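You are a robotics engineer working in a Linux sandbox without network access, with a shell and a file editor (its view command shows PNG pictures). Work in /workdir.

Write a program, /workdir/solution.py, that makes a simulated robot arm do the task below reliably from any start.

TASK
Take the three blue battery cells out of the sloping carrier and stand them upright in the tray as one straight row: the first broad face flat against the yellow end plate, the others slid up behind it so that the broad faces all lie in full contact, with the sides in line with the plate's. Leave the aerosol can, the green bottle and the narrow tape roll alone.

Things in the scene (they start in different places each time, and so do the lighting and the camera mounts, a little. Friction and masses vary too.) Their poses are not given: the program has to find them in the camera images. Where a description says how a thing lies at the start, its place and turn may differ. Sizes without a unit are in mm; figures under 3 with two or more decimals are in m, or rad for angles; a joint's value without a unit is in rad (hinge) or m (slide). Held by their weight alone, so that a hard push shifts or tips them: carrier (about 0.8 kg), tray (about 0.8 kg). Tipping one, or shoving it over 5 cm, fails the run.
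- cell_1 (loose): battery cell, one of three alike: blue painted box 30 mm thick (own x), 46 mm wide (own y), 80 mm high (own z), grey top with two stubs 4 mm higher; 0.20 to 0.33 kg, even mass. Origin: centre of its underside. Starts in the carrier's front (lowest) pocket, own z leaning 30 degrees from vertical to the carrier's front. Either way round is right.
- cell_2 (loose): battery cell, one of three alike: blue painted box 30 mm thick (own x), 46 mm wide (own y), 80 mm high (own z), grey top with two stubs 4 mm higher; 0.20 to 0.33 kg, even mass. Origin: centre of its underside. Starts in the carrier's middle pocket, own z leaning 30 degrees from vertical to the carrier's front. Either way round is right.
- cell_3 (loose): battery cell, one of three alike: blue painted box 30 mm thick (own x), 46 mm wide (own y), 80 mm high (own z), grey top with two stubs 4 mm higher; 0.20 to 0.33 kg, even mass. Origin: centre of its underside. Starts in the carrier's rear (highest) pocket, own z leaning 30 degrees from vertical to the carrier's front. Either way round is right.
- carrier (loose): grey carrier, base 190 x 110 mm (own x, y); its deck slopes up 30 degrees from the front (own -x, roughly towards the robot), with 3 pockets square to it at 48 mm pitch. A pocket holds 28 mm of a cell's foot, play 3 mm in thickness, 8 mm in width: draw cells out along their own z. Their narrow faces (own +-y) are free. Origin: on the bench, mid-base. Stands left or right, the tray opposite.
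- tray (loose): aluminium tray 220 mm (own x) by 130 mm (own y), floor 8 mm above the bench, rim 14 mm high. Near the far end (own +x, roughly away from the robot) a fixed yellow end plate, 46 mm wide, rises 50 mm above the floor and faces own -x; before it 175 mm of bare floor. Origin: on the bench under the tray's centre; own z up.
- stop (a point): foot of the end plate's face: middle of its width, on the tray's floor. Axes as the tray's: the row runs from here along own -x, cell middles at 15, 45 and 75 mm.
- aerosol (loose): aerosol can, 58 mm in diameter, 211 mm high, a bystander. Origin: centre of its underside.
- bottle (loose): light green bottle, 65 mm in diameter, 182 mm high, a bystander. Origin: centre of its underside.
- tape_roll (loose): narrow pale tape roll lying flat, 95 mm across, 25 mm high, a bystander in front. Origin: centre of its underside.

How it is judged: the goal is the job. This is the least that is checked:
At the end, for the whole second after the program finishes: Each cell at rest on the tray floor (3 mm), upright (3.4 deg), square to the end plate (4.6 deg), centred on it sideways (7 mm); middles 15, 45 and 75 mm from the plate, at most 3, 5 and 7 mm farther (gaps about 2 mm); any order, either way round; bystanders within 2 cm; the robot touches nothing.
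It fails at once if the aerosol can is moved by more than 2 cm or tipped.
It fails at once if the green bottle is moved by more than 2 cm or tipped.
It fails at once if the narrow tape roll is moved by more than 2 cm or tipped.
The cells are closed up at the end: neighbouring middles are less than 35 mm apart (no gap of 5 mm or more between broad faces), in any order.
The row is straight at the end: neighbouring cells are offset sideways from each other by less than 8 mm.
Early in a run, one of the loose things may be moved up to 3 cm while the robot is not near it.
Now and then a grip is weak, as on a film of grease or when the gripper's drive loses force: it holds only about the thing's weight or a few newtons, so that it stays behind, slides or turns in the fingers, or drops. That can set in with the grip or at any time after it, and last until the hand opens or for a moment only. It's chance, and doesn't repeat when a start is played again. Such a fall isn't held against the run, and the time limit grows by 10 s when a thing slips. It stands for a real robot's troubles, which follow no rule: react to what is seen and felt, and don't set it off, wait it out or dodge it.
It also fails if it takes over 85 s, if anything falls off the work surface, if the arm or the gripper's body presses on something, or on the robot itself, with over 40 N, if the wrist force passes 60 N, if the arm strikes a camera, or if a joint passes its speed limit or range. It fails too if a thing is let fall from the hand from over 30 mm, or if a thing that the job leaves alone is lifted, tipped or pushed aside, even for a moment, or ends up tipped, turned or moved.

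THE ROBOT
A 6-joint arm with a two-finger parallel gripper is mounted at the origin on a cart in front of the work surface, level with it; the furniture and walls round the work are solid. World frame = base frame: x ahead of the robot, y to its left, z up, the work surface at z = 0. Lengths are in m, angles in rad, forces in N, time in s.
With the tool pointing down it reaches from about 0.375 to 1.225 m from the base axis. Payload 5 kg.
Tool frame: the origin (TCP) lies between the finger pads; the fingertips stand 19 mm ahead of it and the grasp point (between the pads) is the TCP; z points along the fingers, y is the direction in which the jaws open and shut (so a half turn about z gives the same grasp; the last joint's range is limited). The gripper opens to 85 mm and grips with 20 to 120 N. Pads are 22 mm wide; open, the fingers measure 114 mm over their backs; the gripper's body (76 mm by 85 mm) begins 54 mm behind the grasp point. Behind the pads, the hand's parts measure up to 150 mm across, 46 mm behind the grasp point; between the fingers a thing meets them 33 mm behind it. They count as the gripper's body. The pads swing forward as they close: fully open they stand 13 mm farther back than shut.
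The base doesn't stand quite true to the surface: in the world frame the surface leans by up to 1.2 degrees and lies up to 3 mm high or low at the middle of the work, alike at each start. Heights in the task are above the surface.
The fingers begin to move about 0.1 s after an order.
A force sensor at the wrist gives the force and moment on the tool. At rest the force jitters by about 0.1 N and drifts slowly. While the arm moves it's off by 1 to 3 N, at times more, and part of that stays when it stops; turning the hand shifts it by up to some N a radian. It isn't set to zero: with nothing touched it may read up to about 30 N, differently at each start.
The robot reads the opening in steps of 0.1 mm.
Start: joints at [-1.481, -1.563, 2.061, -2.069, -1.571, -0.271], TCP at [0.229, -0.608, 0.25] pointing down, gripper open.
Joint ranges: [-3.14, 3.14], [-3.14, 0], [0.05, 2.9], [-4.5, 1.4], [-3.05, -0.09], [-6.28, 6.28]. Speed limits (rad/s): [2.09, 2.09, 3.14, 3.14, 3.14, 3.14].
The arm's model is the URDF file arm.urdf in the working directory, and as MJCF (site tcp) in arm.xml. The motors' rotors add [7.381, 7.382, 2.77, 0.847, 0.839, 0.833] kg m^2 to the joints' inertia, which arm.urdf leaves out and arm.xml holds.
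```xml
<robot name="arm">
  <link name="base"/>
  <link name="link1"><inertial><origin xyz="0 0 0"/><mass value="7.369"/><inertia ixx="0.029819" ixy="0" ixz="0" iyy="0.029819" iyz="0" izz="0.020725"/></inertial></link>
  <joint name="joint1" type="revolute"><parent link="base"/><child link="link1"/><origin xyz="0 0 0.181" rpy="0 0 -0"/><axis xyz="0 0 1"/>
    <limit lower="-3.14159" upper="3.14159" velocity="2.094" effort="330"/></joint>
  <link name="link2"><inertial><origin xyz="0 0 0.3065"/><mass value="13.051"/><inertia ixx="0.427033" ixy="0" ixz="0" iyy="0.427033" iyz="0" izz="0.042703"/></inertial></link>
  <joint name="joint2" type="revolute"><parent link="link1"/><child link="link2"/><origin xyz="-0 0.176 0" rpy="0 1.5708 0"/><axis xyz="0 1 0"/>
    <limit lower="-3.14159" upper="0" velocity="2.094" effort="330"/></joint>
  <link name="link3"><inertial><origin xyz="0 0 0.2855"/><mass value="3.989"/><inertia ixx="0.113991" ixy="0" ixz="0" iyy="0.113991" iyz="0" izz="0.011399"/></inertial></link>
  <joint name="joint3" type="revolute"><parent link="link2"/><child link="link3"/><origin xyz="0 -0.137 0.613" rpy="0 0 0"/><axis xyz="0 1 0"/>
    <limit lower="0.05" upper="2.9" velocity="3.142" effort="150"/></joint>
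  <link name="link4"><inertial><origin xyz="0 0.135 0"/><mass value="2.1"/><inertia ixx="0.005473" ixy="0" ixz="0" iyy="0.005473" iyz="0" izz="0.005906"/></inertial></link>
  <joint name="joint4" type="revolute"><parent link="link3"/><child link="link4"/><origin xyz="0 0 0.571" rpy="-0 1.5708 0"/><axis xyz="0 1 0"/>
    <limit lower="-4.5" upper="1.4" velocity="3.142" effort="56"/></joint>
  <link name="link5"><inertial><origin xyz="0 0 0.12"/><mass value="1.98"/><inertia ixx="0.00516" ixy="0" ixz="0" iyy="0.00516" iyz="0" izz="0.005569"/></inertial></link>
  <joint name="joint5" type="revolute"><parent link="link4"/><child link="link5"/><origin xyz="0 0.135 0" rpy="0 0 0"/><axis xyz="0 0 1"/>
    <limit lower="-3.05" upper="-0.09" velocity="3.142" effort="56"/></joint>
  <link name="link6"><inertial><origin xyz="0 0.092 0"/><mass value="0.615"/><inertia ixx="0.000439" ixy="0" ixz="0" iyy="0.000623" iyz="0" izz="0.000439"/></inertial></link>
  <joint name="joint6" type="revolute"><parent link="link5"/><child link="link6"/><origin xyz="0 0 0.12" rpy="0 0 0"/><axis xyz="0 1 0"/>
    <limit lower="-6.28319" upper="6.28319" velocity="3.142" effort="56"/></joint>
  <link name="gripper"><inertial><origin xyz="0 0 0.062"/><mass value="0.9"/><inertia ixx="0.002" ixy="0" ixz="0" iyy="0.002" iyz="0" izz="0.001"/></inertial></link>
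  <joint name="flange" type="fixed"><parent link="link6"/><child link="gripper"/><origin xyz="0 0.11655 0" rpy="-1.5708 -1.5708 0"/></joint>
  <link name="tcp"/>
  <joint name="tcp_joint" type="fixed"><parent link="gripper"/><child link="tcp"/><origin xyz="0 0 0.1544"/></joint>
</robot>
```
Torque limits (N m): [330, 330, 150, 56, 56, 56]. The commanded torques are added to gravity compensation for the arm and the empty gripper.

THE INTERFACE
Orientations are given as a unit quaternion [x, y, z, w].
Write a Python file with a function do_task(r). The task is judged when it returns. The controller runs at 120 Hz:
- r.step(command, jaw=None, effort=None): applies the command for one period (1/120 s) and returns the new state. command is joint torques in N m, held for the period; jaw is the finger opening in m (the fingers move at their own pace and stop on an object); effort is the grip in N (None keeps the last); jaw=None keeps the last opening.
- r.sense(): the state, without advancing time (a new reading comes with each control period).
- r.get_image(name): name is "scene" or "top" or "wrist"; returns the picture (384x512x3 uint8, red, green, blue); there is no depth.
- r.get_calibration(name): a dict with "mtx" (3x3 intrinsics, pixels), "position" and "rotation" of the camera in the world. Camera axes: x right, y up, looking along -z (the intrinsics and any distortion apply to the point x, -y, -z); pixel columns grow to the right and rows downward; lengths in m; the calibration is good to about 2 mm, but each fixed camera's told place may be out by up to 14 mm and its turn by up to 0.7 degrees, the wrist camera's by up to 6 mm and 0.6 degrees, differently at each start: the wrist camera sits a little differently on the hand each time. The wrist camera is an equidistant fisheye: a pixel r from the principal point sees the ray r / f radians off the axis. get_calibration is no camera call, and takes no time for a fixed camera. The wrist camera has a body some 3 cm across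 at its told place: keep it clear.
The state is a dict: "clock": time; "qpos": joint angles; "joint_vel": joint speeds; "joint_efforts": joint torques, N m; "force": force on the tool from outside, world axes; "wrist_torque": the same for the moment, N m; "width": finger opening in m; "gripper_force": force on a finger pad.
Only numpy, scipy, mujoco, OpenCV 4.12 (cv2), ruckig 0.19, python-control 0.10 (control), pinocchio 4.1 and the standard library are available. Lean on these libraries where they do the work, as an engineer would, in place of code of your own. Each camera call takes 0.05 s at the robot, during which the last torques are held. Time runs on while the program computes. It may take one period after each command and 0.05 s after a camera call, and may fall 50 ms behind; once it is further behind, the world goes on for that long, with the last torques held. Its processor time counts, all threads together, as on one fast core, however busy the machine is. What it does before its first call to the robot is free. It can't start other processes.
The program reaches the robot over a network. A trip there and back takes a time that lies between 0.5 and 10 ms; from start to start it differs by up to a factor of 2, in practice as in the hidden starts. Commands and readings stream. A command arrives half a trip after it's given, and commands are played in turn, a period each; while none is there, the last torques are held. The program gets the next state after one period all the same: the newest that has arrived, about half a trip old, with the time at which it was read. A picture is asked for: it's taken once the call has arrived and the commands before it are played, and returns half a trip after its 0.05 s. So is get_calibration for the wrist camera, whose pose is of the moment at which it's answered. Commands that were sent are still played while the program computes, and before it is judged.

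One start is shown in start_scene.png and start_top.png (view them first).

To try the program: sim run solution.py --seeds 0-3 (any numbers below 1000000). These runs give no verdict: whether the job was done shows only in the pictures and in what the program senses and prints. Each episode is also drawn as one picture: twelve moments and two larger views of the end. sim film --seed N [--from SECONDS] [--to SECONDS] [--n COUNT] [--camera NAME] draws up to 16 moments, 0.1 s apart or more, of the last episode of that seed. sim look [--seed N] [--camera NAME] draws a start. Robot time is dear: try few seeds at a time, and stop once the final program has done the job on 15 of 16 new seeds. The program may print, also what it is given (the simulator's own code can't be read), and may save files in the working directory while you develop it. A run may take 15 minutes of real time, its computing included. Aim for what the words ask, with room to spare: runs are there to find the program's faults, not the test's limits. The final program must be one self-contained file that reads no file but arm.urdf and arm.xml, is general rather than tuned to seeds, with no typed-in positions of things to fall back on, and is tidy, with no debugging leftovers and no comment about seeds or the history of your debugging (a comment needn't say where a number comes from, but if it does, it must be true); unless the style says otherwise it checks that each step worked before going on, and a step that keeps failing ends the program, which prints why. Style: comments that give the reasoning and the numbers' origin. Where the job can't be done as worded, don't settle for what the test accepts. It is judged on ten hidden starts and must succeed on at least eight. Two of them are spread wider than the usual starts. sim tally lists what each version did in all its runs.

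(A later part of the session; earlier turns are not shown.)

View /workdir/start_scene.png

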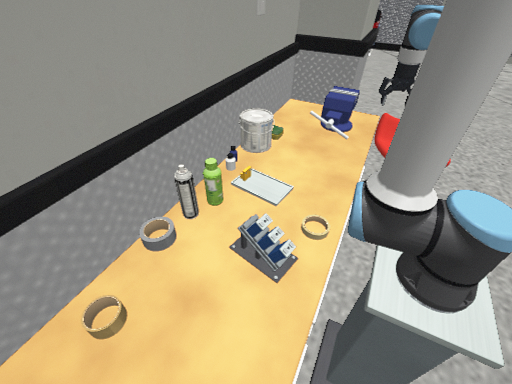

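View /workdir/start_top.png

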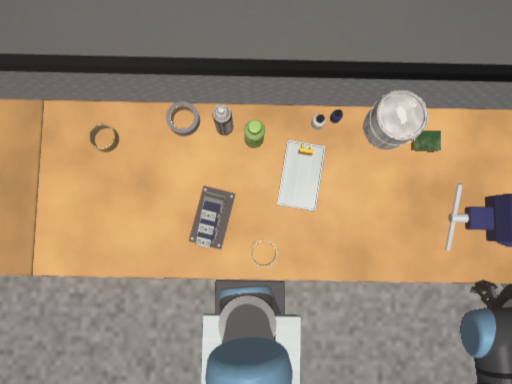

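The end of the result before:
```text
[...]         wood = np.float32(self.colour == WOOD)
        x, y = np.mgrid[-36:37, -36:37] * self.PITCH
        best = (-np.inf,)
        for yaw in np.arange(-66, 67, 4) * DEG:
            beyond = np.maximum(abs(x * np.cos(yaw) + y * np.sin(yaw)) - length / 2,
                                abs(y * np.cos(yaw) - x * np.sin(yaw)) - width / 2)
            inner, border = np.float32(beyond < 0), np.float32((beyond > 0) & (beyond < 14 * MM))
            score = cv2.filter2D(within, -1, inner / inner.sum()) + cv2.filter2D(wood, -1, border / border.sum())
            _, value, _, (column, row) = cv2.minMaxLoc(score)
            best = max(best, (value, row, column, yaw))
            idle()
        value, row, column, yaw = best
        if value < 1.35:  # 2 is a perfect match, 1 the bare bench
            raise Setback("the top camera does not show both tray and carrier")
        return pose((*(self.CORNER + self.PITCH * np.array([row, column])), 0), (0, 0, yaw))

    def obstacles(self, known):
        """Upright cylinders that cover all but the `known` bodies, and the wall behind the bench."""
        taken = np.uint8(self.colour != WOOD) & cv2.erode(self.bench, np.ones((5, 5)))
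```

View /workdir/pics/film_25_200.png

View /workdir/pics/film_25_201.png

```bash
cd /workdir && sed -n 480,950p solution.py
```

```bash
cd /workdir && sed -n 950,1426p solution.py
```

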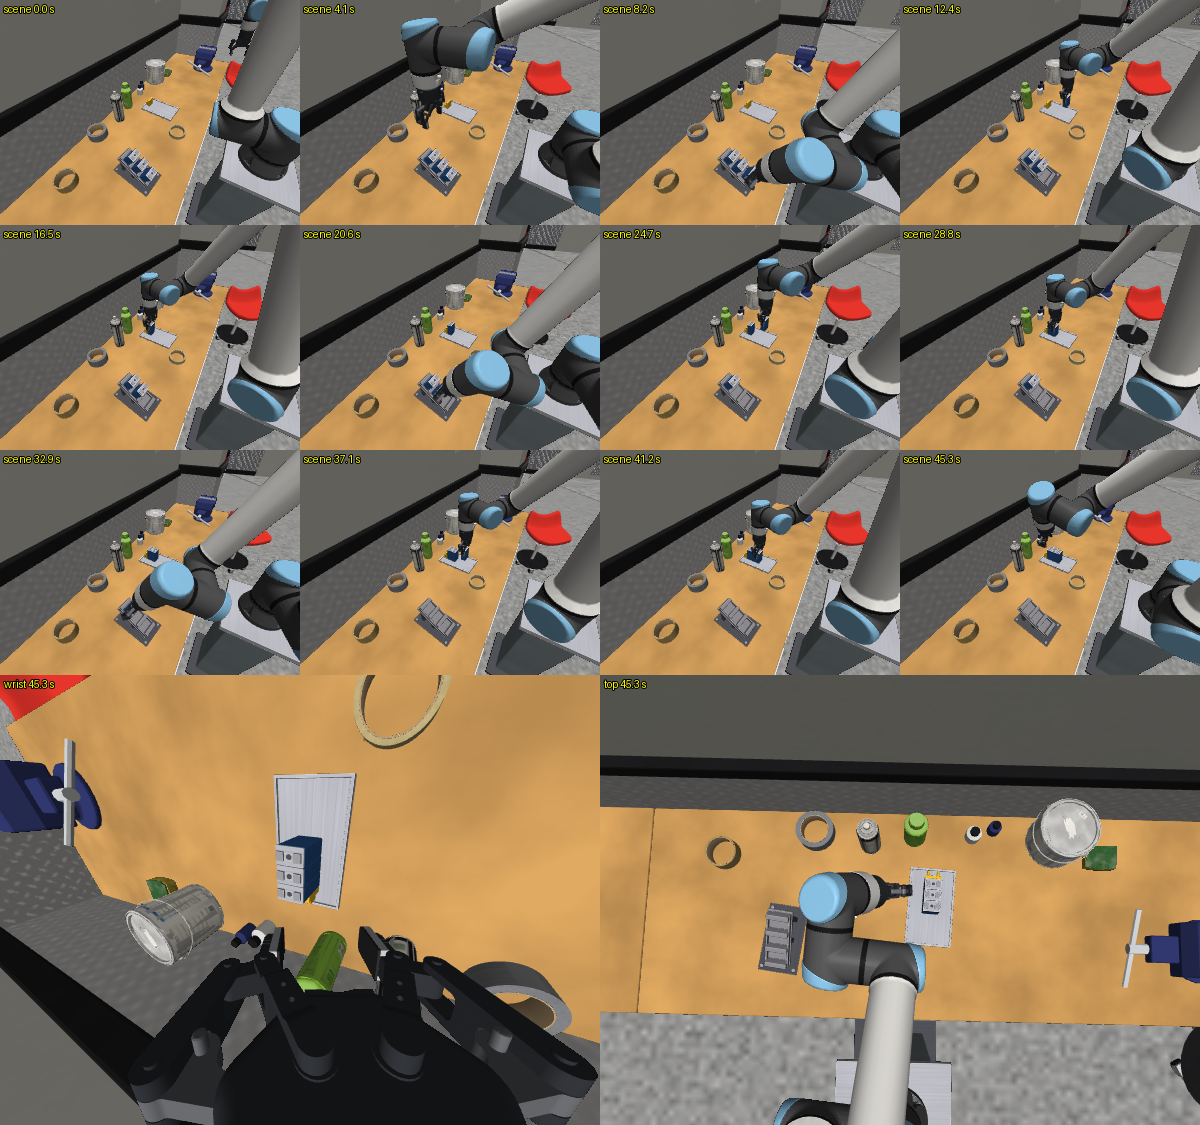

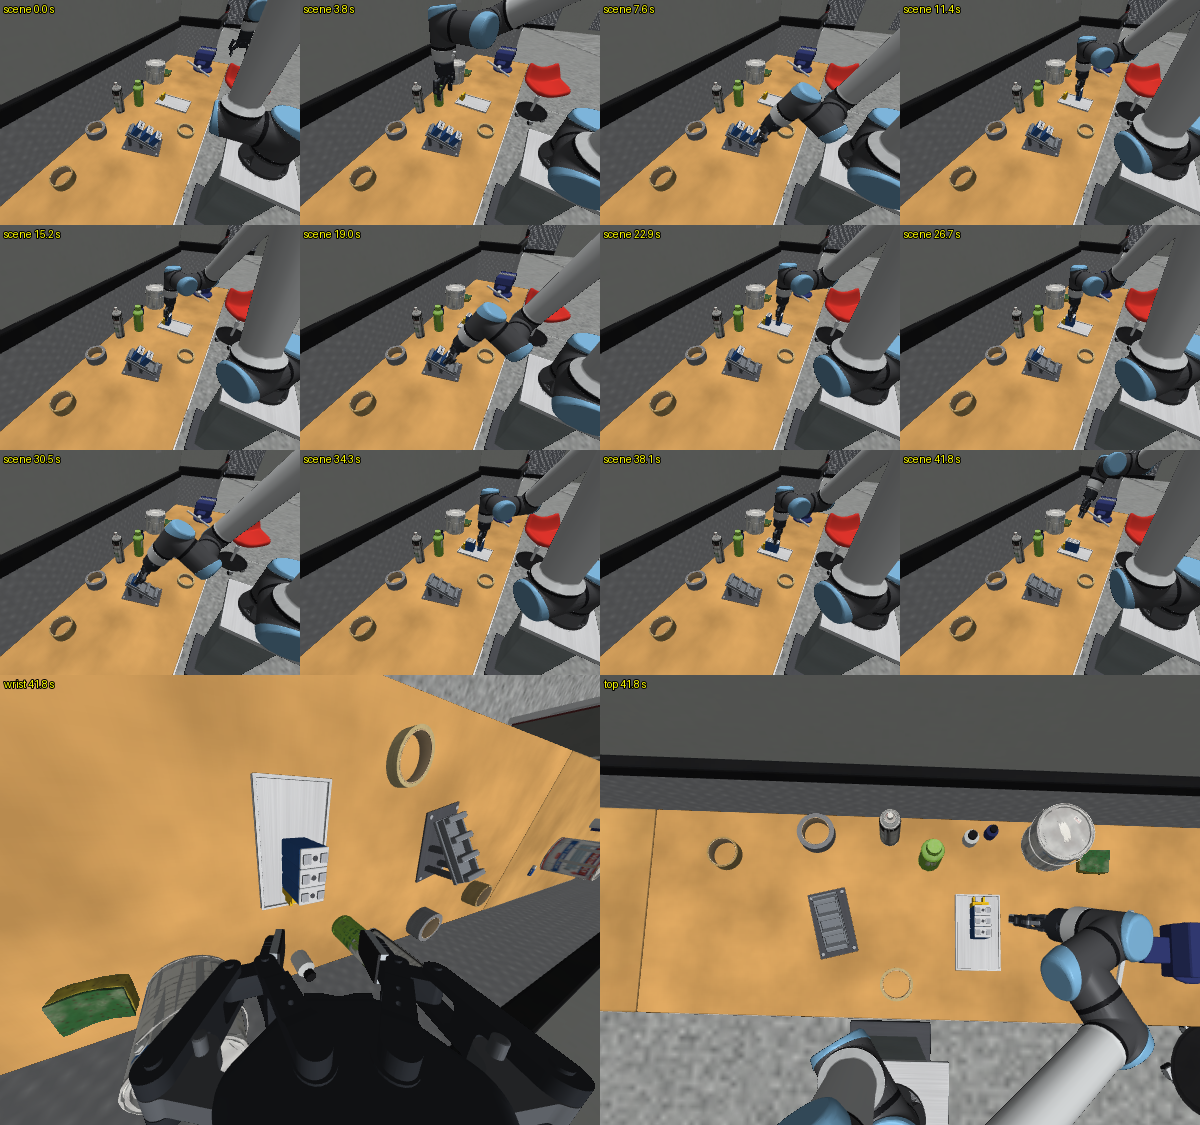

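```text
        taken = np.uint8(self.colour != WOOD) & cv2.erode(self.bench, np.ones((5, 5)))
        signs = np.array(list(itertools.product((-1, 1), repeat=3)))
        for shapes in known:
            sight = np.vstack([apply(s.pose, signs * s.half) for s in shapes]) - self.view.origin
            shadow = self.view.origin[:2] - sight[:, :2] * self.view.origin[2] / sight[:, 2:]
            hull = cv2.convexHull(np.int32(np.round((shadow - self.CORNER) / self.PITCH))[:, ::-1].copy())
            cv2.polylines(cv2.fillConvexPoly(taken, hull, 0), [hull], True, 0, 5)

        def cylinder(column, row, radius, height):
            middle = shift(*(self.CORNER + self.PITCH * np.array([row, column])), height / 2)
            return Shape(middle, np.array([radius * self.PITCH] * 2 + [height / 2]), round=True)

        # The flat tape roll shows as a thin ring. All else counts as tall as the can, the
        # tallest thing about; its leaning image includes its true footprint.
        shapes, tall = [], np.zeros_like(taken)
        joined = cv2.morphologyEx(taken, cv2.MORPH_CLOSE, np.ones((3, 3)))
        for contour in cv2.findContours(joined, cv2.RETR_EXTERNAL, cv2.CHAIN_APPROX_NONE)[0]:
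            centre, radius = cv2.minEnclosingCircle(contour)
            hole = cv2.circle(np.zeros_like(taken), np.int32(centre), int(0.7 * radius), 1, -1) > 0
            if 0.035 < radius * self.PITCH < 0.06 and np.mean(self.colour[hole] == WOOD) > 0.8:
                shapes.append(cylinder(*centre, radius, 25 * MM))
            else:
                cv2.drawContours(tall, [contour], 0, 1, -1)
        depth = cv2.distanceTransform(tall, cv2.DIST_L2, 5)
        while depth.max() > 2.5:
            _, radius, _, centre = cv2.minMaxLoc(depth)
            shapes.append(cylinder(*centre, radius + 0.5, TALLEST))
            cv2.circle(depth, centre, int(radius) + 1, 0, -1)
        return shapes + [box((self.back / MM, self.back / MM + 200), 3000, (0, 1500))]


# ------------------------------------------------------------------ collision distances

class Ruler:
    """Distances between shapes, from MuJoCo, on a model of two geoms reshaped for each pair."""

    def __init__(self):
        self.model = mujoco.MjModel.from_xml_string(
            '<mujoco><worldbody><geom size="1"/><body><freejoint/><geom size="1"/></body></worldbody></mujoco>')
        self.data = mujoco.MjData(self.model)

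    def distance(self, pair, limit):
        for k, s in enumerate(pair):
            self.model.geom_type[k] = mujoco.mjtGeom.mjGEOM_CYLINDER if s.round else mujoco.mjtGeom.mjGEOM_BOX
            self.model.geom_size[k] = (s.half[0], s.half[2], 0) if s.round else s.half
            self.data.geom_xpos[k], self.data.geom_xmat[k] = s.pose[:3, 3], s.pose[:3, :3].ravel()
        return mujoco.mj_geomDistance(self.model, self.data, 0, 1, limit, None)

    def gap(self, movers, fixed, limit):
        """The least distance between two sets of shapes, up to `limit`; negative on overlap."""
        (a, a_half), (b, b_half) = ((np.array([s.pose for s in side]), np.array([s.half for s in side]))
                                    for side in (movers, fixed))
        # The boxes' separation along their face normals is a lower bound. It spares most
        # queries, and it overrules the false zero that MuJoCo can give for parallel faces.
        apart = b[None, :, :3, 3] - a[:, None, :3, 3]
        cosines = abs(a[:, None, :3, :3].swapaxes(2, 3) @ b[None, :, :3, :3])
        along_a = abs(apart @ a[:, :3, :3]) - a_half[:, None] - np.einsum("ijkl,jl->ijk", cosines, b_half)
        along_b = (abs(np.einsum("ijk,jkl->ijl", apart, b[:, :3, :3])) - b_half
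                   - np.einsum("ijkl,ik->ijl", cosines, a_half))
        at_least = np.maximum(along_a.max(2), along_b.max(2))
        for i, j in zip(*np.nonzero(at_least < limit)):
            limit = min(limit, max(at_least[i, j], self.distance((movers[i], fixed[j]), max(limit, MM))))
        return limit


# ------------------------------------------------------------------ arm

def tube(axis, low, high, radius):
    """A cylinder along a frame's y (1) or z (2) axis; sizes in mm."""
    turn = pose(turn=(-90 * DEG * (axis == 1), 0, 0))
    return box(2 * radius, 2 * radius, (low, high), frame=turn)._replace(round=True)


# Generous estimates of the links' housings, in the frames of link1 to link6.
LINKS = [tube(1, -90, 260, 95), tube(2, -70, 660, 70), tube(2, -50, 620, 50),
         tube(1, -55, 135, 50), tube(2, -60, 120, 50), tube(1, -60, 125, 48)]
HAND_BODY = [box(38, 85, (-54, -33)), box(76, 85, (-154, -54))]


class Arm:
    """Kinematics and computed-torque control."""

    # Gains per unit inertia, for a 2 Hz loop. The joints have a flexible mode near 28 Hz,
    # which a velocity gain of 36 excites; this one, filtered, is a quarter of that there.
    KP, KD, KI = 180.0, 20.0, 600.0
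    JOINT_SPEED = 0.75 * np.array([2.09, 2.09, 3.14, 3.14, 3.14, 3.14])
    JOINT_ACCEL = np.array([3.0, 3.0, 4.0, 7.0, 7.0, 8.0])

    def __init__(self, robot):
        self.model = mujoco.MjModel.from_xml_path("arm.xml")
        self.model.opt.gravity[:] = 0  # the robot compensates gravity itself
        self.data = mujoco.MjData(self.model)
        self.robot = robot
        self.state = robot.sense()
        self.q = np.array(self.state["qpos"])  # where the arm is told to be
        self.load = np.zeros(6)  # integral torque: a held cell's weight, mostly
        self.speed_error = np.zeros(6)
        self.force = np.array(self.state["force"])
        self.jaw, self.effort = OPEN, 65.0  # 20 times the heaviest cell's weight
        self.integrate = True
        self.stepped = time.process_time()

    @property
    def width(self):
        return self.state["width"]

    def tool(self, q=None):
        self.data.qpos[:] = self.q if q is None else q
        mujoco.mj_kinematics(self.model, self.data)
        T = shift(*self.data.site_xpos[0])
        T[:3, :3] = self.data.site_xmat[0].reshape(3, 3)
        return T

    def links(self, q):
        self.tool(q)
        frames = np.tile(np.eye(4), (6, 1, 1))
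        frames[:, :3, :3], frames[:, :3, 3] = self.data.xmat[1:7].reshape(6, 3, 3), self.data.xpos[1:7]
        return [Shape(T @ s.pose, *s[1:]) for T, s in zip(frames, LINKS)]

    def solve(self, T, seed=None):
        """Joint angles for tool pose T, elbow up and 0.08 rad inside the limits, or None."""
        if seed is None:  # a hand-down posture that faces the goal
            base = np.arctan2(T[1, 3], T[0, 3]) - 0.3
            roll = base - np.arctan2(T[1, 1], T[0, 1]) + 1.5 * np.pi + 2 * np.pi * np.arange(-2, 2)
            roll = min(roll[abs(roll) < 5.5], key=lambda r: abs(r - self.q[5]))
            seed = (base, -1.6, 2.1, -2.07, -np.pi / 2, roll)
        q, jacobian = np.array(seed), np.zeros((6, 6))
        for _ in range(40):
            now = self.tool(q)
            error = np.r_[T[:3, 3] - now[:3, 3], cv2.Rodrigues(T[:3, :3] @ now[:3, :3].T)[0][:, 0]]
            if abs(error).max() < 2e-5:
                low, high = self.model.jnt_range.T
                return q if np.all((q > low + 0.08) & (q < high - 0.08)) else None
            mujoco.mj_comPos(self.model, self.data)
            mujoco.mj_jacSite(self.model, self.data, jacobian[:3], jacobian[3:], 0)
            change = np.linalg.solve(jacobian.T @ jacobian + 1e-7 * np.eye(6), jacobian.T @ error)
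            q += change * min(1, 0.4 / abs(change).max())
        return None

    def path(self, goal, points=None, turned=None):
        """Joint angles from here to tool pose `goal`, or None if out of reach.

        The TCP goes straight, or through `points`, with the share `turned` of the turn done at each.
        """
        if points is None:
            end = self.solve(goal, self.q)
            start = self.tool()[:3, 3]
            points = np.linspace(start, goal[:3, 3], 4 + int(np.linalg.norm(goal[:3, 3] - start) / 0.015))
            turned = np.linspace(0, 1, len(points))
        else:
            end = self.solve(goal)
        if end is None:
            return None
        path = [self.q]
        for point, share in zip(points[1:], turned[1:]):
            T = self.tool(self.q + share * (end - self.q))  # turning as in a joint move never winds the wrist up
            T[:3, 3] = point
            path.append(self.solve(T, path[-1]))
            if path[-1] is None:
                return None
        return np.array(path)

    def send(self, torque):
        self.state = self.robot.step(torque, jaw=self.jaw, effort=self.effort)
        self.force += 0.25 * (self.state["force"] - self.force)
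        self.stepped = time.process_time()

    def step(self, speed=0.0, accel=0.0):
        model, data = self.model, self.data
        data.qpos[:], data.qvel[:] = self.state["qpos"], speed
        mujoco.mj_forward(model, data)
        error = self.q - self.state["qpos"]
        self.speed_error += 0.5 * (speed - self.state["joint_vel"] - self.speed_error)
        torque = np.zeros(6)
        mujoco.mj_mulM(model, data, torque, self.KI * DT * error * self.integrate)
        self.load += torque
        mujoco.mj_mulM(model, data, torque, accel + self.KP * error + self.KD * self.speed_error)
        self.send(torque + self.load + data.qfrc_bias)

    def hold(self, seconds):
        for _ in range(round(seconds / DT)):
            self.step()

    def idle(self):
        """Called during long computations: the joints have no friction and would drift unattended."""
        if time.process_time() - self.stepped > 0.7 * DT:
            self.step()

    def picture(self, camera):
        """A picture with the arm at rest, and the tool's pose at that moment."""
        for k in range(60):
            self.step()
            if k > 6 and abs(self.speed_error).max() < 0.006:
                break
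        # This torque stays on while the picture is taken, so leave out the noisy damping term.
        torque = np.zeros(6)
        mujoco.mj_mulM(self.model, self.data, torque, self.KP * (self.q - self.state["qpos"]))
        self.send(self.load + torque)
        T = self.tool(self.state["qpos"])
        image = self.robot.get_image(camera)
        self.state = self.robot.sense()
        self.step()
        return image, T

    def follow(self, path, speed, accel, stop):
        """Run along a joint path within the TCP's speed and acceleration; True if `stop()` cut it short."""
        knots = np.linspace(0, 1, len(path))
        joints, tcp = CubicSpline(knots, path), CubicSpline(knots, [self.tool(q)[:3, 3] for q in path])

        def demand(order, joint_limit, tcp_limit):
            return max((abs(joints(knots, order)) / joint_limit).max(),
                       np.linalg.norm(tcp(knots, order), axis=1).max() / tcp_limit, 1e-3)

        timer, told, out = ruckig.Ruckig(1, DT), ruckig.InputParameter(1), ruckig.OutputParameter(1)
        told.target_position = [1.0]
        told.max_velocity = [1 / max(demand(1, self.JOINT_SPEED, speed), demand(2, self.JOINT_ACCEL, accel) ** 0.5)]
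        told.max_acceleration = [1 / demand(1, self.JOINT_ACCEL, accel)]
        told.max_jerk = [told.max_acceleration[0] / 0.1]  # 0.1 s ramps leave the flexible mode alone
        stopped, result = False, ruckig.Result.Working
        while result == ruckig.Result.Working:
            result = timer.update(told, out)
            out.pass_to_input(told)
            s, rate, push = out.new_position[0], out.new_velocity[0], out.new_acceleration[0]
            self.q = joints(s)
            self.step(joints(s, 1) * rate, joints(s, 1) * push + joints(s, 2) * rate ** 2)
            if not stopped and stop():
                stopped = True
                told.control_interface = ruckig.ControlInterface.Velocity
                told.max_acceleration, told.max_jerk = [2 * told.max_acceleration[0]], [6 * told.max_jerk[0]]
        return stopped

    def move_jaws(self, width):
        """Open or close, and wait until the fingers stand still."""
        self.jaw, self.integrate = width, False  # no integrating against what the fingers touch
        widths = []
        while len(widths) < 24 or (np.ptp(widths[-8:]) > 0.25 * MM and len(widths) < 180):
            self.step()
            widths.append(self.width)
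        self.integrate = True


# ------------------------------------------------------------------ the job

DOWN = pose(turn=(0, np.pi, 0))  # tool down, jaws along y, camera on the -x side (towards the robot)
UP = np.array([0.0, 0.0, 1.0])
GRIP_HEIGHT = 18 * MM  # above the cell's middle: deep, yet 7 mm between the stubs and the palm
STEEPEST = 56 * DEG  # tool tilt beyond which the wrist gets too near the bench
STAND_OFF = 75 * MM  # from here the camera sees the whole cell between the open fingers
RUN_UP = 12 * MM  # a cell is stood this far behind its slot, clear of the row even if it rocks
CARRY_HEIGHT = 42 * MM  # low, to keep a fall short, but above the rim even if the cell slides down
BUMP = 15.0  # N: far above the force sensor's error in motion, far below the 40 N allowed

# `held` is the cell's pose in the tool frame; `lift` is the way out, as a world vector.
Grasp = namedtuple("Grasp", "tool held width opening lift")


def tilt(T):
    """Angle of the tool from straight down."""
    return angle(T[:3, 2], -UP)


def moved(T, offset):
    return shift(*offset) @ T


def slot(k):
    """The k-th place of the row, in the tray's frame."""
    return shift(STOP - (k + 0.5) * THICK, 0, FLOOR + HIGH / 2)


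def grasp_choices():
    """Ways to grip two opposite sides of a cell, as (cost, tool's pose in the cell's frame, width).

    The cost grows with the hand's lean from the cell's own axis: to stand the cell up, the
    hand must be tilted by just that much.
    """
    choices = []
    for quarter, lean in itertools.product(range(4), range(-165, 181, 15)):
        width, depth = (THICK, WIDE) if quarter % 2 else (WIDE, THICK)
        # On a lying cell the pads may move towards the hand, to keep their tips off the
        # bench, and towards the cell's middle, to get past whatever lies next to it.
        lying = 30 <= abs(lean) <= 150
        for inset, reach in itertools.product((depth / 2, 8 * MM, 4 * MM), (1, 0.3)) if lying else [(depth / 2, 1)]:
            where = (-np.sign(lean) * (depth / 2 - inset), 0, reach * GRIP_HEIGHT * (1 if abs(lean) <= 90 else -1))
            G = pose(turn=(0, 0, quarter * np.pi / 2)) @ pose(where, (0, np.pi - lean * DEG, 0))
            cost = abs(lean) * DEG + 0.6 * (quarter % 2) + 0.3 * (inset < 8 * MM) + 0.1 * (reach < 1)
            cost += abs(lean) > 90 and inset > 8 * MM  # gripped by its foot, it will have to be laid down
            choices.append((cost, G, width))
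    return choices


class Job:
    def __init__(self, robot):
        self.ruler, self.rng, self.choices = Ruler(), np.random.default_rng(0), grasp_choices()
        self.nearby = planar(40 * MM, 4 * MM, 12 * DEG, 2 * DEG)  # a thing may get moved by 3 cm
        self.robot, self.arm = robot, Arm(robot)
        self.idle = self.arm.idle
        self.tray = self.carrier = None
        self.obstacles, self.front = [], None  # all that is to be left alone; x of the bench's edge
        self.mtx = self.mount = None  # the wrist camera's intrinsics, and its pose on the hand
        self.cells = []  # where each was last seen at rest
        self.lost = set()  # cells that are no longer there
        self.holding = self.grasp = None  # which cell is in the hand, and how
        self.trouble_at = None  # where something went wrong, until the hand has looked round there
        self.grips = Counter()  # how often each cell was gripped: twice, if all goes well
        self.pressed = set()  # cells that were pushed home

    # ---- what is where

    def shapes(self, *without):
        """All that is known to rest on the bench, less any of "tray", "carrier" and cells by number."""
        bodies = [("tray", TRAY, self.tray), ("carrier", CARRIER, self.carrier)]
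        bodies += [(i, CELL, self.cells[i]) for i in self.resting()]
        return self.obstacles + [s for name, body, T in bodies if name not in without for s in placed(T, body)]

    def scenery(self, *without):
        """As shapes(), with the held cell: all that may hide something in a picture."""
        held = [] if self.holding in (None, *without) else placed(self.arm.tool() @ self.grasp.held, CELL)
        return self.shapes(*without) + held

    def resting(self):
        return [i for i in range(3) if i != self.holding and i not in self.lost]

    def in_tray(self, T):
        """A cell's x, y and yaw in the tray if it stands upright on its floor, else None."""
        L = inv(self.tray) @ T
        x, y, z = L[:3, 3]
        if angle(L[:3, 2], UP) < 6 * DEG and abs(z - FLOOR - HIGH / 2) < 5 * MM and abs(x) < 0.1 and abs(y) < 0.05:
            return x, y, (np.arctan2(L[1, 0], L[0, 0]) + np.pi / 2) % np.pi - np.pi / 2
        return None

    def standing(self, x, y=0.0, yaw=0.0, above=0.0):
        """The reverse of in_tray(): the pose of a cell on (or above) the tray's floor."""
        return self.tray @ pose((x, y, FLOOR + HIGH / 2 + above), (0, 0, yaw))

    def in_pocket(self, T):
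        return any(np.linalg.norm((inv(P) @ T)[:2, 3]) < 12 * MM and angle(P[:3, 2], T[:3, 2]) < 15 * DEG
                   for P in self.carrier @ np.array(POCKETS))

    def row(self):
        """The cells that are in place, from the plate on."""
        row = []
        for k in range(3):
            for i in self.pressed - self.lost - set(row):
                spot = self.in_tray(self.cells[i])
                # The limits allow for the camera's error; the push is what made the contact.
                if spot and np.all(np.abs(np.subtract(spot, (slot(k)[0, 3], 0, 0))) < (2 * MM, 2 * MM, 2 * DEG)):
                    row.append(i)
                    break
            else:
                break
        return row

    # ---- looking

    def look(self):
        image, tool = self.arm.picture("wrist")
        return View(image, self.mtx, tool @ self.mount, True, placed(tool, finger_shapes(self.arm.width)))

    def tool_of(self, view):
        return view.camera @ inv(self.mount)

    def calibrate(self):
        """Find the wrist camera's true place on the hand from the open pads in its picture."""
        told = self.robot.get_calibration("wrist")
        image, tool = self.arm.picture("wrist")
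        mount = inv(tool) @ pose(told["position"], Rotation.from_quat(told["rotation"]).as_rotvec())
        views = [View(image, told["mtx"], mount, True)]
        # Hang the pads on the told camera frame, so that their offset is the mount's error.
        pads = placed(inv(mount), finger_shapes(self.arm.width)[:4])
        errors = pose(grid((9, 1.5), (9, 1.5), (6, 3)) * MM)  # the mount may be 6 mm and 0.6 degrees off
        T = sweep(views, pads, mount @ errors, [], self.idle)
        T, share = fit_outline(views, pads, T, [], mount, spread([4] * 3, [0.35] * 3), self.idle)
        if share < 0.5:
            raise Setback("the wrist camera does not show the finger pads where they should be")
        self.mtx, self.mount = told["mtx"], mount @ inv(T) @ mount

    def refit(self, name, views, first=False):
        """Update the tray's or the carrier's pose, and that of the cells in it. False if not seen."""
        old = getattr(self, name)
        body, inside = (TRAY, self.in_tray) if name == "tray" else (CARRIER, self.in_pocket)
        riders = [i for i in self.resting() if inside(self.cells[i])]
        others = self.scenery(name, *riders)
        body = body + [s._replace(material=UNKNOWN) for i in riders for s in placed(inv(old) @ self.cells[i], CELL)]
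        normals = np.vstack([outline(view, body, old, others).normals for view in views])
        if np.linalg.eigvalsh(normals.T @ normals)[0] < 8:  # it takes edges in two directions
            return False
        # At first the top camera's error (3 cm) comes on top, and the bench's lean is unknown.
        moves = planar(65 * MM, 5 * MM, 15 * DEG, 3 * DEG) if first else self.nearby
        sigma = spread((10, 10, 5), (2, 2, 4)) if first else spread((5, 5, 2), (0.5, 0.8, 3))
        T = sweep(views, body, old @ moves, others, self.idle)
        T, share = fit_outline(views, body, T, others, T, sigma, self.idle)
        if share < 0.55:
            return False
        setattr(self, name, T)
        for i in riders:
            self.cells[i] = T @ inv(old) @ self.cells[i]
        return True

    def fit_cell(self, i, views, guess, sigma):
        """Cell i's pose near `guess`, by colour and then by outline; None if it is not there."""
        others = self.scenery(i)
        evidence = Evidence(views, guess[:3, 3], 55 * MM + sigma[:3].max(), others, self.rng)
        rough, _ = climb(evidence, guess, sigma, self.rng, self.idle)
        T, share = max((fit_outline(views, CELL, start, others, guess, sigma, self.idle) for start in (rough, guess)),
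                       key=lambda fit: fit[1])
        return T if share > 0.55 and evidence.contradiction(T) < 0.3 else None

    def confirm(self, i, views):
        """Resting cell i's pose if it is about where it was last seen, else None."""
        guess, sigma = self.cells[i], spread([3] * 3, [3] * 3)
        seat = min(self.carrier @ np.array(POCKETS), key=lambda P: np.linalg.norm((P - guess)[:3, 3]))
        if spot := self.in_tray(guess):  # it can only have slid or turned on the floor
            guess, sigma = self.standing(*spot), spread((4, 4, 0.5), (0.2, 0.2, 4))
        elif self.in_pocket(guess) and abs((inv(seat) @ guess)[2, 3]) < 4 * MM:  # it has only the pocket's play
            guess, sigma = seat, spread((1.5, 3, 0.7), (0.7, 1.5, 2))
        T = self.fit_cell(i, views, guess, sigma)
        others = [self.cells[j] for j in self.resting() if j != i]
        if T is None or any(np.linalg.norm((T - other)[:3, 3]) < 0.8 * THICK for other in others):
            return None  # not there, or it is another cell that is
        return T

    def track(self, i, views):
        T = self.confirm(i, views)
        if T is None:
            self.trouble_at = self.cells[i][:3, 3]
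            raise Setback("a cell is not where it was expected")
        self.cells[i] = T

    def check_grip(self, view):
        """Measure the cell in the hand; returns how far its foot has moved there."""
        tool, before = self.tool_of(view), self.grasp.held
        # Between parallel pads it can only slide along them and turn about the jaws' axis.
        free = abs(before[1, :3]) < 0.7
        for slide, turn in ((6, 6), (18, 30)):
            sigma = spread(np.where(free, slide, 0.7), np.where(free, 0.5, turn))
            T = self.fit_cell(self.holding, [view], tool @ before, sigma)
            if T is not None:
                self.grasp = self.grasp._replace(held=inv(tool) @ T)
                return np.linalg.norm(((self.grasp.held - before) @ (0, 0, -HIGH / 2, 1))[[0, 2]])
        return np.inf

    def view_from(self, target, azimuth=0.0, slant=0.0, distance=0.24):
        """Move the camera to look at a point from above, or at a slant from one side."""
        lean = pose(target, slant * np.array([-np.sin(azimuth), np.cos(azimuth), 0]))
        # The offset puts the target mid-picture, clear of the fingers.
        self.travel(lean @ DOWN @ shift(-0.03, 0.015, -distance))
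        return self.look()

    def explore(self):
        """Calibrate the wrist camera and find everything."""
        self.calibrate()
        told, (image, _) = self.robot.get_calibration("top"), self.arm.picture("top")
        camera = pose(told["position"], Rotation.from_quat(told["rotation"]).as_rotvec())
        chart = BenchMap(View(image, told["mtx"], camera, False))
        self.tray = chart.find(0.22, 0.13, [LIGHT], self.idle)
        self.carrier = chart.find(0.19, 0.11, [DARK, BLUE], self.idle)
        self.cells = [self.carrier @ P for P in POCKETS]
        rough = np.array([self.tray, self.carrier])
        obstacles = chart.obstacles([placed(self.tray, TRAY), self.shapes("tray")])
        self.obstacles, self.front = obstacles, chart.front
        for name in ("tray", "carrier"):
            for distance in (0.25, 0.33):  # both above the tallest obstacle
                view = self.view_from(getattr(self, name)[:3, 3] * (1, 1, 0), distance=distance)
                if self.refit(name, [view], first=True) and self.refit(name, [view]):
                    break
            else:
                raise Setback(f"the wrist camera does not find the {name}")
        # The two corrections show the top camera's error, unless one of the two was moved meanwhile.
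        errors = (np.array([self.tray, self.carrier]) - rough)[:, :3, 3] * (1, 1, 0)
        agree = np.linalg.norm(errors[0] - errors[1]) < 15 * MM
```

```text
        agree = np.linalg.norm(errors[0] - errors[1]) < 15 * MM
        self.obstacles = placed(shift(*(errors.mean(0) if agree else min(errors, key=np.linalg.norm))), obstacles)
        self.obstacles.append(box(150, 150, 150, frame=shift(*self.robot.get_calibration("scene")["position"])))

    def recheck(self, views):
        """Update all that these views show; cells that are not where they were count as lost."""
        for name in ("tray", "carrier"):
            self.refit(name, views)
        found = {}
        for i, T in enumerate(self.cells):
            # Only views that show a good piece of a cell's outline, from near by, can judge it.
            telling = [view for view in views if np.linalg.norm(view.origin - T[:3, 3]) < 0.45
                       and len(outline(view, CELL, T, self.scenery(i)).points) >= 16]
            if telling:
                found[i] = self.confirm(i, telling)
        for i, T in found.items():
            if T is None:
                self.lost.add(i)
            else:
                # From this far a cell is placed less well than it was from close by.
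                change = inv(self.cells[i]) @ T
                if np.linalg.norm(change[:3, 3]) > 1.8 * MM or angle(change[:3, 0], np.eye(3)[0]) > 2 * DEG:
                    self.cells[i] = T
                self.lost.discard(i)

    def new_view(self, target, earlier=(), distance=0.23):
        """Look at a point from a reachable side unlike those of the `earlier` views.

        The first look is slanted, as an upright cell shows no blue from straight above.
        """
        side = 1 if self.arm.tool()[1, 3] > target[1] else -1
        ways = [(side * azimuth * DEG, 28 * DEG) for azimuth in (115, -115, 80, -80, 180, 40, -40, 0)]
        for farther, (azimuth, slant) in itertools.product((0, 0.08), [(0, 0)] + ways if earlier else ways):
            towards = np.array([np.sin(slant) * np.cos(azimuth), np.sin(slant) * np.sin(azimuth), np.cos(slant)])
            if all(angle(towards, -self.tool_of(view)[:3, 2]) > 24 * DEG for view in earlier):
                try:
                    return self.view_from(target, azimuth, slant, distance + farther)
                except Unreachable:
                    pass
        raise Unreachable("the camera cannot get a view")

    def locate(self, i, views, near):
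        """Find lost cell i, lying any way, near a point."""
        others = self.scenery(i)
        evidence = Evidence(views, near, 85 * MM, others, self.rng, 900)
        # Start along the first view's line of sight, as the height is not known.
        sight = unit(views[0].origin - near)
        count = 3072  # enough random turns for some to fall within climb()'s reach
        offsets = self.rng.normal(0, 8 * MM, (count, 3)) + np.outer(self.rng.uniform(-0.02, 0.07, count), sight)
        starts = pose(near + offsets, Rotation.random(count, random_state=self.rng).as_rotvec())
        gains = []
        for batch in np.split(starts, 24):
            gains.extend(evidence.gain(batch))
            self.idle()
        found = [climb(evidence, T, spread([7] * 3, [15] * 3), self.rng, self.idle, 6)
                 for T in starts[np.argsort(gains)[-6:]]]
        rough = max(found, key=lambda f: f[1])[0]
        # A box looks much the same end for end or rolled a quarter turn; try these too.
        evidence = Evidence(views, rough[:3, 3], 60 * MM, others, self.rng)
        found = [climb(evidence, rough @ pose(turn=(flip, 0, 0)) @ pose(turn=(0, 0, roll)),
                       spread([4] * 3, (6, 6, 15)), self.rng, self.idle, 6)
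                 for flip in (0, np.pi) for roll in (0, np.pi / 2)]
        rough = max(found, key=lambda f: f[1])[0]
        T = self.fit_cell(i, views, rough, spread([3] * 3, [5] * 3))
        if T is not None:
            self.cells[i] = T
            self.lost.discard(i)

    def survey(self):
        """After trouble: look again at everything near it, and find every lost cell."""
        self.arm.jaw = OPEN if self.arm.width < THICK / 2 else self.arm.jaw
        self.withdraw()
        middle = (self.tray[:3, 3] + self.carrier[:3, 3]) / 2
        spots = [self.trouble_at, self.tray[:3, 3], self.carrier[:3, 3], middle]
        for spot, distance in zip(spots, (0.27, 0.29, 0.29, 0.42)):
            view = self.new_view(spot * (1, 1, 0), distance=distance)
            self.recheck([view])
            for _ in range(len(self.lost)):
                near = stray_patch(view, self.scenery(), self.front) if self.lost else None
                if near is not None:
                    views = [view]
                    while len(views) < 3:
                        views.append(self.new_view(near, views))
                    self.locate(min(self.lost), views, near)
                    self.recheck(views)
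            if not self.lost:
                self.trouble_at = None
                return
        raise Setback("a cell cannot be found")

    # ---- moving

    def solids(self, *without):
        """As shapes(), with the bench: the plane that tray and carrier stand on."""
        across = unit(self.carrier[:3, 3] - self.tray[:3, 3])
        normal = unit(self.tray[:3, 2] - across * (across @ self.tray[:3, 2]))
        bench = box(1200, 3000, (-200, 0), frame=pose(self.tray[:3, 3], np.cross(UP, normal)))
        return self.shapes(*without) + [bench]

    def hand(self, width):
        """Fingers, body and camera, in the tool frame."""
        return finger_shapes(width) + HAND_BODY + [box(36, 36, (-20, 30), frame=self.mount)]

    def clearance(self, q, hand, solids, limit):
        """Least distance of arm and hand (shapes in the tool frame) from `solids` and from the arm."""
        self.idle()
        hand, links = placed(self.arm.tool(q), hand), self.arm.links(q)
        return min(self.ruler.gap(hand + links[2:], solids, limit),
                   self.ruler.gap(hand + links[4:], links[:2], limit), self.ruler.gap(hand, links[2:3], limit))

    def crowding(self, points):
        """A cost for TCP positions near bystanders: a sure berth for the hand, and room for a fall."""
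        cost = 0.0
        for s in self.obstacles:
            tall = 2 * s.half[2] > 0.1
            if s.round and (tall or self.holding is not None):
                room = np.linalg.norm(points[:, :2] - s.pose[:2, 3], axis=1) - s.half[0]
                low = points[:, 2] < TALLEST + 0.03
                cost = np.maximum(cost, np.maximum((0.14 if tall else 0.08) - room, 0) * (low | (not tall)))
        return float(np.mean(cost))

    def run(self, path, speed, accel, touch=None):
        """Follow a path, watching force and grip. `touch` = (direction, N) ends it, returning True."""
        arm, rest, events = self.arm, self.arm.force.copy(), []

        def stop():
            push = arm.force - rest
            if self.holding is not None and arm.width < self.grasp.width - 5 * MM:
                events.append("slip")
            elif touch is not None and -push @ touch[0] > touch[1]:
                events.append("touch")
            elif np.linalg.norm(push) > BUMP:
                events.append("bump")
            return bool(events)

        start = arm.q
        arm.follow(path, speed, accel, stop)
        if events == ["bump"]:  # back off the way the hand came
            here, back = arm.tool(), arm.tool(start)[:3, 3] - arm.tool()[:3, 3]
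            retreat = arm.path(moved(here, back * min(1, 0.015 / max(np.linalg.norm(back), MM))))
            if retreat is not None:
                arm.follow(retreat, 0.1, 1.0, lambda: False)
            self.trouble_at = here[:3, 3]
            raise Setback("the hand bumped into something")
        self.check_held()
        return bool(events)

    def check_held(self):
        if self.holding is not None and self.arm.width < self.grasp.width - 5 * MM:
            self.lost.add(self.holding)
            self.holding, self.trouble_at = None, self.arm.tool()[:3, 3]
            raise Setback("the cell slipped out of the fingers")

    def line(self, goal, speed=0.2, accel=1.0, touch=None):
        path = self.arm.path(goal)
        if path is None:
            raise Unreachable("a straight move is out of reach")
        return self.run(path, speed, accel, touch)

    def travel(self, goal):
        """Move to a tool pose along the shortest of a family of curves that keeps clear of everything."""
        arm, laden = self.arm, self.holding is not None
        hand = self.hand(max(arm.width, arm.jaw)) + (placed(self.grasp.held, CELL) if laden else [])
        solids, end = self.solids(), arm.solve(goal)
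        margins = [] if end is None else [self.clearance(q, hand, solids, 15 * MM) for q in (arm.q, end)]
        if end is None or margins[1] < MM:
            raise Unreachable("the goal is out of reach or taken")
        here = arm.tool()
        a, b = here[:3, 3], goal[:3, 3]
        along = np.linspace(0, 1, 30)
        curves = []
        # Bezier curves, bowed towards or away from the robot. Those that rise leave and
        # arrive either upright or along the fingers, and turn the hand mostly on the way.
        ends = [(0 * UP, 0 * UP)] + [(rise * leave, rise * arrive) for rise in (0.03, 0.07, 0.14, 0.25)
                                     for leave, arrive in ((UP, UP), (-here[:3, 2], -goal[:3, 2]))]
        for (leave, arrive), bow in itertools.product(ends, (0, 0.04, -0.04, 0.09, -0.09, 0.15, -0.15)):
            knots = np.linspace(a, b, 6)
            if leave.any():
                knots[1], knots[4], knots[2:4, 2] = a + leave, b + arrive, max(a[2] + leave[2], b[2] + arrive[2])
            knots[2:4, 0] += bow
            points = BPoly(knots[:, None], [0, 1])(along)
            length = np.linalg.norm(np.diff(points, axis=0), axis=1).sum()
            turned = along ** 2 * (3 - 2 * along) if leave.any() else along
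            curves.append((length + 12 * self.crowding(points), points, turned))
            self.idle()
        curves.sort(key=lambda curve: curve[0])
        for margin, (_, points, turned) in itertools.product((12 * MM, 4 * MM), curves):
            path = arm.path(goal, points, turned)
            # The full margin holds but near an end that is itself in a tighter spot.
            near_ends = np.minimum(*(room - 1.5 * MM + 0.1 * np.linalg.norm(points - end, axis=1)
                                     for room, end in zip(margins, (a, b))))
            if path is not None and all(self.clearance(q, hand, solids, 15 * MM) > min(margin, need)
                                        for q, need in zip(path[1:], near_ends[1:])):
                # Gently with a cell, which then loads the grip by little more than its weight.
                self.run(path, *((0.35, 1.0) if laden else (0.6, 2.0)))
                return
        raise Unreachable("no clear way to the goal")

    # ---- handling

    def fits(self, tools, hand, solids, margin):
        """Whether the arm reaches all these tool poses with room to spare."""
        self.idle()
        if self.ruler.gap(placed(tools[0], hand), solids, 2 * margin) < margin:  # the quick test first
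            return False
        joints = [self.arm.solve(T) for T in tools]
        return all(q is not None and self.clearance(q, hand, solids, 2 * margin) >= margin for q in joints)

    def plan_grasp(self, cell, others, most_lean=np.pi):
        """The best grasp on a cell that is clear of `others`, or None."""
        solids = others + placed(cell, CELL)
        # A cell must leave its pocket along the pocket's axis; 50 mm puts its foot 22 mm clear.
        lift = 50 * MM * ((self.carrier @ SLOPE)[:3, 2] if self.in_pocket(cell) else UP)
        ranked = []
        for cost, G, width in self.choices:
            tool = cell @ G
            if tool[2, 2] < -np.cos(STEEPEST) and -G[2, 2] >= np.cos(most_lean):
                # A steep hand, a camera on the far side and nearness to bystanders count against it.
                wrist = apply(tool, np.array([[0, 0, -0.15]])) * (1, 1, 0)
                ranked.append((cost + 0.3 * tilt(tool) + 4 * max(tilt(tool) - 47 * DEG, 0) + 0.15 * tool[0, 0]
                               + 3 * self.crowding(wrist), tool, width))
        ranked.sort(key=lambda choice: choice[0])
        for margin, (_, tool, width) in itertools.product((2.5 * MM, MM), ranked):
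            if self.fits([tool, moved(tool, lift)], self.hand(width), others, margin):
                approach = [tool @ shift(z=-back) for back in np.linspace(0, STAND_OFF, 4)]
                for opening in width + np.array([24 * MM, 12 * MM, 6 * MM]):
                    if self.fits(approach, self.hand(opening), solids, margin):
                        return Grasp(tool, inv(tool) @ cell, width, opening, lift)
        return None

    def grasp_for(self, i):
        grasp = self.plan_grasp(self.cells[i], self.solids(i))
        if grasp is None:
            self.trouble_at = self.cells[i][:3, 3]
            raise Unreachable("there is no clear grasp on a cell")
        return grasp

    def close(self, i, grasp):
        self.arm.move_jaws(0.0)
        if abs(self.arm.width - grasp.width) > 3 * MM:
            self.arm.move_jaws(grasp.opening)
            self.trouble_at = self.cells[i][:3, 3]
            raise Setback("the fingers did not close on a cell")
        # The pads have centred the cell and squared it to themselves.
        held = grasp.held.copy()
        across = held[:3, abs(held[1, :3]).argmax()]
        held[:3, :3] = Rotation.from_rotvec(np.cross(across, (0, np.sign(across[1]), 0))).as_matrix() @ held[:3, :3]
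        held[1, 3] = 0
        self.holding, self.grasp = i, grasp._replace(held=held)
        self.pressed.discard(i)
        self.grips[i] += 1

    def release(self):
        i, self.holding = self.holding, None
        self.cells[i] = self.arm.tool(self.arm.state["qpos"]) @ self.grasp.held
        self.arm.move_jaws(self.grasp.width + 14 * MM)

    def withdraw(self):
        """Back the fingers out along their length or, failing that, upwards."""
        try:
            self.line(self.arm.tool() @ shift(z=-55 * MM), 0.3, 1.5)
        except Unreachable:
            self.line(moved(self.arm.tool(), 55 * MM * UP), 0.3, 1.5)

    def pick(self, i):
        """Grip cell i and lift it clear."""
        arm = self.arm
        for _ in range(3):  # aim, look from close by, and aim again if that changed much
            grasp = self.grasp_for(i)
            arm.jaw = grasp.opening
            self.travel(grasp.tool @ shift(z=-STAND_OFF))
            views = [self.look()]
            if self.in_pocket(self.cells[i]):
                self.refit("carrier", views)
            self.track(i, views)
            aimed, grasp = grasp, self.grasp_for(i)
            if abs(grasp.tool - aimed.tool)[:3, 3].max() < 6 * MM and abs(grasp.tool - aimed.tool).max() < 0.1:
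                break
        else:
            raise Setback("a cell's measured pose does not settle")
        arm.jaw = grasp.opening
        self.line(grasp.tool)
        self.close(i, grasp)
        # See whether it comes along while it can still simply be put back.
        self.line(moved(grasp.tool, 0.3 * grasp.lift), 0.1, 0.6)
        if self.check_grip(self.look()) > 7 * MM:
            self.check_held()
            rest = self.cells[i]
            self.line(grasp.tool, 0.03, touch=(-unit(grasp.lift), 4.0))
            self.release()
            self.cells[i], self.trouble_at = rest, rest[:3, 3]
            raise Setback("the cell did not come along")
        self.line(moved(grasp.tool, grasp.lift), 0.15, 0.8)
        sag = self.check_grip(self.look())
        if sag > 7 * MM:  # it slid on the way out, and its foot may not be clear yet
            self.line(moved(arm.tool(), min(sag, 25 * MM) * unit(grasp.lift)), 0.15, 0.8)

    def resting_places(self):
        """Poses in which the held cell could be put down, best first."""
        def turns(x, y, z, quarters, rest=(0, 0, 0)):
            cells = [self.tray @ pose((x, y, z), (0, 0, k * np.pi / 2)) @ pose(turn=rest) for k in quarters]
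            # Prefer the hand, and then its camera, on the robot's side.
            return sorted(cells, key=lambda T: (T @ inv(self.grasp.held))[0] @ (0.3, 0, -1, 0))

        # In line with the row: close behind its slot or, if the hand needs room, farther back.
        for x in (slot(len(self.row()))[0, 3] - RUN_UP, -45 * MM, -70 * MM):
            yield from turns(x, 0, FLOOR + HIGH / 2, (0, 2))
        # Failing that, anywhere with room for another grasp: upright or else (a cell
        # gripped by its foot cannot be stood up in one go) on a broad or a narrow face.
        here = (inv(self.tray) @ self.arm.tool())[:2, 3]
        spots = [(x, y) for x, y in here + sorted(grid((0.16, 0.04), (0.2, 0.04)), key=np.linalg.norm)
                 if self.roomy((self.tray @ (x, y, 0.02, 1))[:3])]
        rests = [((0, 0, 0), HIGH)] + [(sign * np.pi / 2 * np.eye(3)[axis], size)
                                       for axis, size in ((1, THICK), (0, WIDE)) for sign in (1, -1)]
        for rest, size in rests:
            yield from turns(-55 * MM, 0, FLOOR + size / 2, range(4), rest)
            for x, y in spots[:8]:
                yield from turns(x, y, size / 2, range(4), rest)

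    def roomy(self, point):
        """Whether a point is 7 cm from everything, and no nearer the bench's edge than the work is."""
        self.idle()
        return (point[0] > min(self.tray[0, 3], self.carrier[0, 3]) - 0.03
                and self.ruler.gap([box(2, 2, 2, frame=shift(*point))], self.shapes(), 0.08) > 0.07)

    def plan_set_down(self):
        """Where to put the held cell: (its pose, the tool's pose there, the tool's pose before)."""
        solids, held = self.solids(), self.grasp.held
        hand = self.hand(self.grasp.width + 14 * MM)
        laden = hand + placed(held, CELL)
        for cell in self.resting_places():
            tool, (x, y) = cell @ inv(held), (inv(self.tray) @ cell)[:2, 3]
            # Wait well behind the row, where the camera also sees the tray's near end.
            back = max(x + 45 * MM, 0) if abs(y) < MM else 0
            wait = moved(tool, CARRY_HEIGHT * UP - back * self.tray[:3, 0])
            if (tilt(tool) < STEEPEST + 6 * DEG and self.fits([tool], hand, solids, 2.5 * MM)
                    and self.fits([moved(tool, 8 * MM * UP), wait], laden, solids, 4 * MM)
                    # A cell left lying must be open to a grasp that can then stand it up.
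                    and (cell[2, 2] > 0.9 or self.plan_grasp(cell, solids, 50 * DEG))):
                return cell, tool, wait
        raise Unreachable("there is no room to put the cell down")

    def put_down(self):
        """Carry the held cell to the tray and stand it there."""
        i = self.holding
        self.travel(self.plan_set_down()[2])
        view = self.look()
        self.check_grip(view)
        self.refit("tray", [view])
        self.check_held()
        cell, tool, wait = self.plan_set_down()
        if abs(wait - self.arm.tool())[:3, :3].max() > 0.1:  # it has turned in the fingers
            self.travel(wait)
        if self.line(moved(tool, 7 * MM * UP), 0.15, 0.8, touch=(-UP, 6.0)):
            # An early touch: it may have slid down onto the floor. Let go only if it is seen there.
            self.check_grip(self.look())
            off = inv(cell) @ self.arm.tool() @ self.grasp.held
            if abs(off[:3, 3] @ cell[2, :3]) > 5 * MM or Rotation.from_matrix(off[:3, :3]).magnitude() > 10 * DEG:
                self.line(wait)
                raise Setback("the cell touched something on its way down")
        else:
            # The rest goes by touch. In a weak grip the floor may push the cell up unfelt, so
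            # it is the picture afterwards that decides whether this worked.
            self.arm.hold(0.08)
            self.line(moved(tool, -7 * MM * UP), 0.015, 0.4, touch=(-UP, 3.0))
        self.release()
        self.cells[i] = moved(cell, (self.cells[i] - cell)[:3, 3] * (1, 1, 0))  # it has settled flat
        self.track(i, [self.look()])
        if not (self.slidable(i) and self.astride(i)):
            self.withdraw()

    def sliding_grasp(self, *spot, above=0.0):
        """The tool's pose for gripping, straight from above, a cell that stands in the tray."""
        return self.standing(*spot, above=above) @ shift(z=GRIP_HEIGHT) @ DOWN

    def astride(self, i):
        """Whether the open fingers are already about where they must be to slide cell i."""
        off = inv(self.sliding_grasp(*self.in_tray(self.cells[i]))) @ self.arm.tool()
        return np.linalg.norm(off[:3, 3]) < 25 * MM and Rotation.from_matrix(off[:3, :3]).magnitude() < 20 * DEG

    def slidable(self, i):
        """Whether cell i stands in line with the row, not ahead of the next slot."""
        spot = self.in_tray(self.cells[i])
        return (spot is not None and spot[0] < slot(len(self.row()))[0, 3] + 5 * MM
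                and abs(spot[1]) < 15 * MM and abs(spot[2]) < 20 * DEG)

    def slide_up(self, i):
        """Grip standing cell i from above and slide it forward until it touches."""
        arm, k, tool_at = self.arm, len(self.row()), self.sliding_grasp
        if not self.astride(i):
            arm.jaw = WIDE + 24 * MM
            self.travel(tool_at(*self.in_tray(self.cells[i]), above=STAND_OFF))
            views = [self.look()]
            self.refit("tray", views)
            self.track(i, views)
            if not self.slidable(i):
                return
        x, y, yaw = self.in_tray(self.cells[i])
        tool, goal = tool_at(x, y, yaw), slot(k)[0, 3]
        self.line(tool)
        self.close(i, Grasp(tool, inv(tool) @ self.cells[i], WIDE, WIDE + 14 * MM, None))
        # Skimming 1 mm above the floor keeps its friction out of the force. On a long way
        # the cell goes higher, as the floor's slope is only known to half a degree.
        start = goal - np.clip(goal - x, 4 * MM, 7 * MM)
        if start - x > 15 * MM:
            self.line(tool_at(start - 5 * MM, above=4 * MM), 0.12, 0.8)
        self.line(tool_at(start, above=MM), 0.08, 0.5)
        arm.hold(0.1)
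        # The force must beat the friction of the cells ahead, to close any gap there too. On a
        # slick bench the tray gives way first, at 1 to 2 N. Aiming 3 mm past the slot (1 mm each
        # for the camera's error, the arm's give and to spare) then still ends in contact.
        self.line(tool_at(goal + 3 * MM, above=MM), 0.012, 0.3, touch=(self.tray[:3, 0], 3.0 + 1.5 * k))
        self.release()
        self.pressed.add(i)
        self.withdraw()
        self.line(moved(arm.tool(), 0.02 * UP - 0.04 * self.tray[:3, 0]), 0.3, 1.5)
        views = [self.look()]
        self.refit("tray", views)
        self.track(i, views)
        if i not in self.row():
            raise Setback("a cell did not end up in its slot")

    def inspect(self):
        """Look at the finished row from one side, where all three cells show."""
        self.recheck([self.new_view((self.tray @ slot(1))[:3, 3], distance=0.2)])
        if len(self.row()) < 3:
            self.trouble_at = self.tray[:3, 3] if self.lost else None
            raise Setback("the row is not right at the last look")

    def next_cell(self):
        """Strays before the carrier's cells, as they may be in the way; and the front pocket first."""
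        def rank(i):
            T = self.cells[i]
            if self.in_pocket(T):
                return 3, T[2, 3]
            x, y = (inv(self.tray) @ T)[:2, 3]
            return (1 if abs(x) < 0.13 and abs(y) < 0.08 else 2), -x

        return min(set(range(3)) - set(self.row()), key=rank)

    def advance(self):
        """Take the next step that the state of things calls for. True once the row is finished."""
        if self.holding is not None:
            self.put_down()
        elif self.trouble_at is not None:
            self.survey()
        elif len(self.row()) == 3:
            self.inspect()
            return True
        elif self.slidable(i := self.next_cell()):
            self.slide_up(i)
        else:
            self.pick(i)
        return False


def do_task(r):
    cv2.setNumThreads(1)
    job = Job(r)
    try:
        job.explore()
    except Setback as setback:
        print(f"Stopped: {setback}.")
        return
    setbacks = Counter()
    while max([0, *setbacks.values()]) < 5 and max([0, *job.grips.values()]) < 10:
        try:
            if job.advance():
                print(f"The row is finished after {job.arm.state['clock']:.1f} s.")
                break
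        except Setback as setback:
            setbacks[str(setback)] += 1
            print(f"At {job.arm.state['clock']:.1f} s: {setback}.")
    else:
        print("Stopped: the same step keeps failing, or one cell keeps needing another grip.")
    job.arm.hold(0.2)
    job.arm.send(job.arm.load)  # the last torque stays on after the program ends
```

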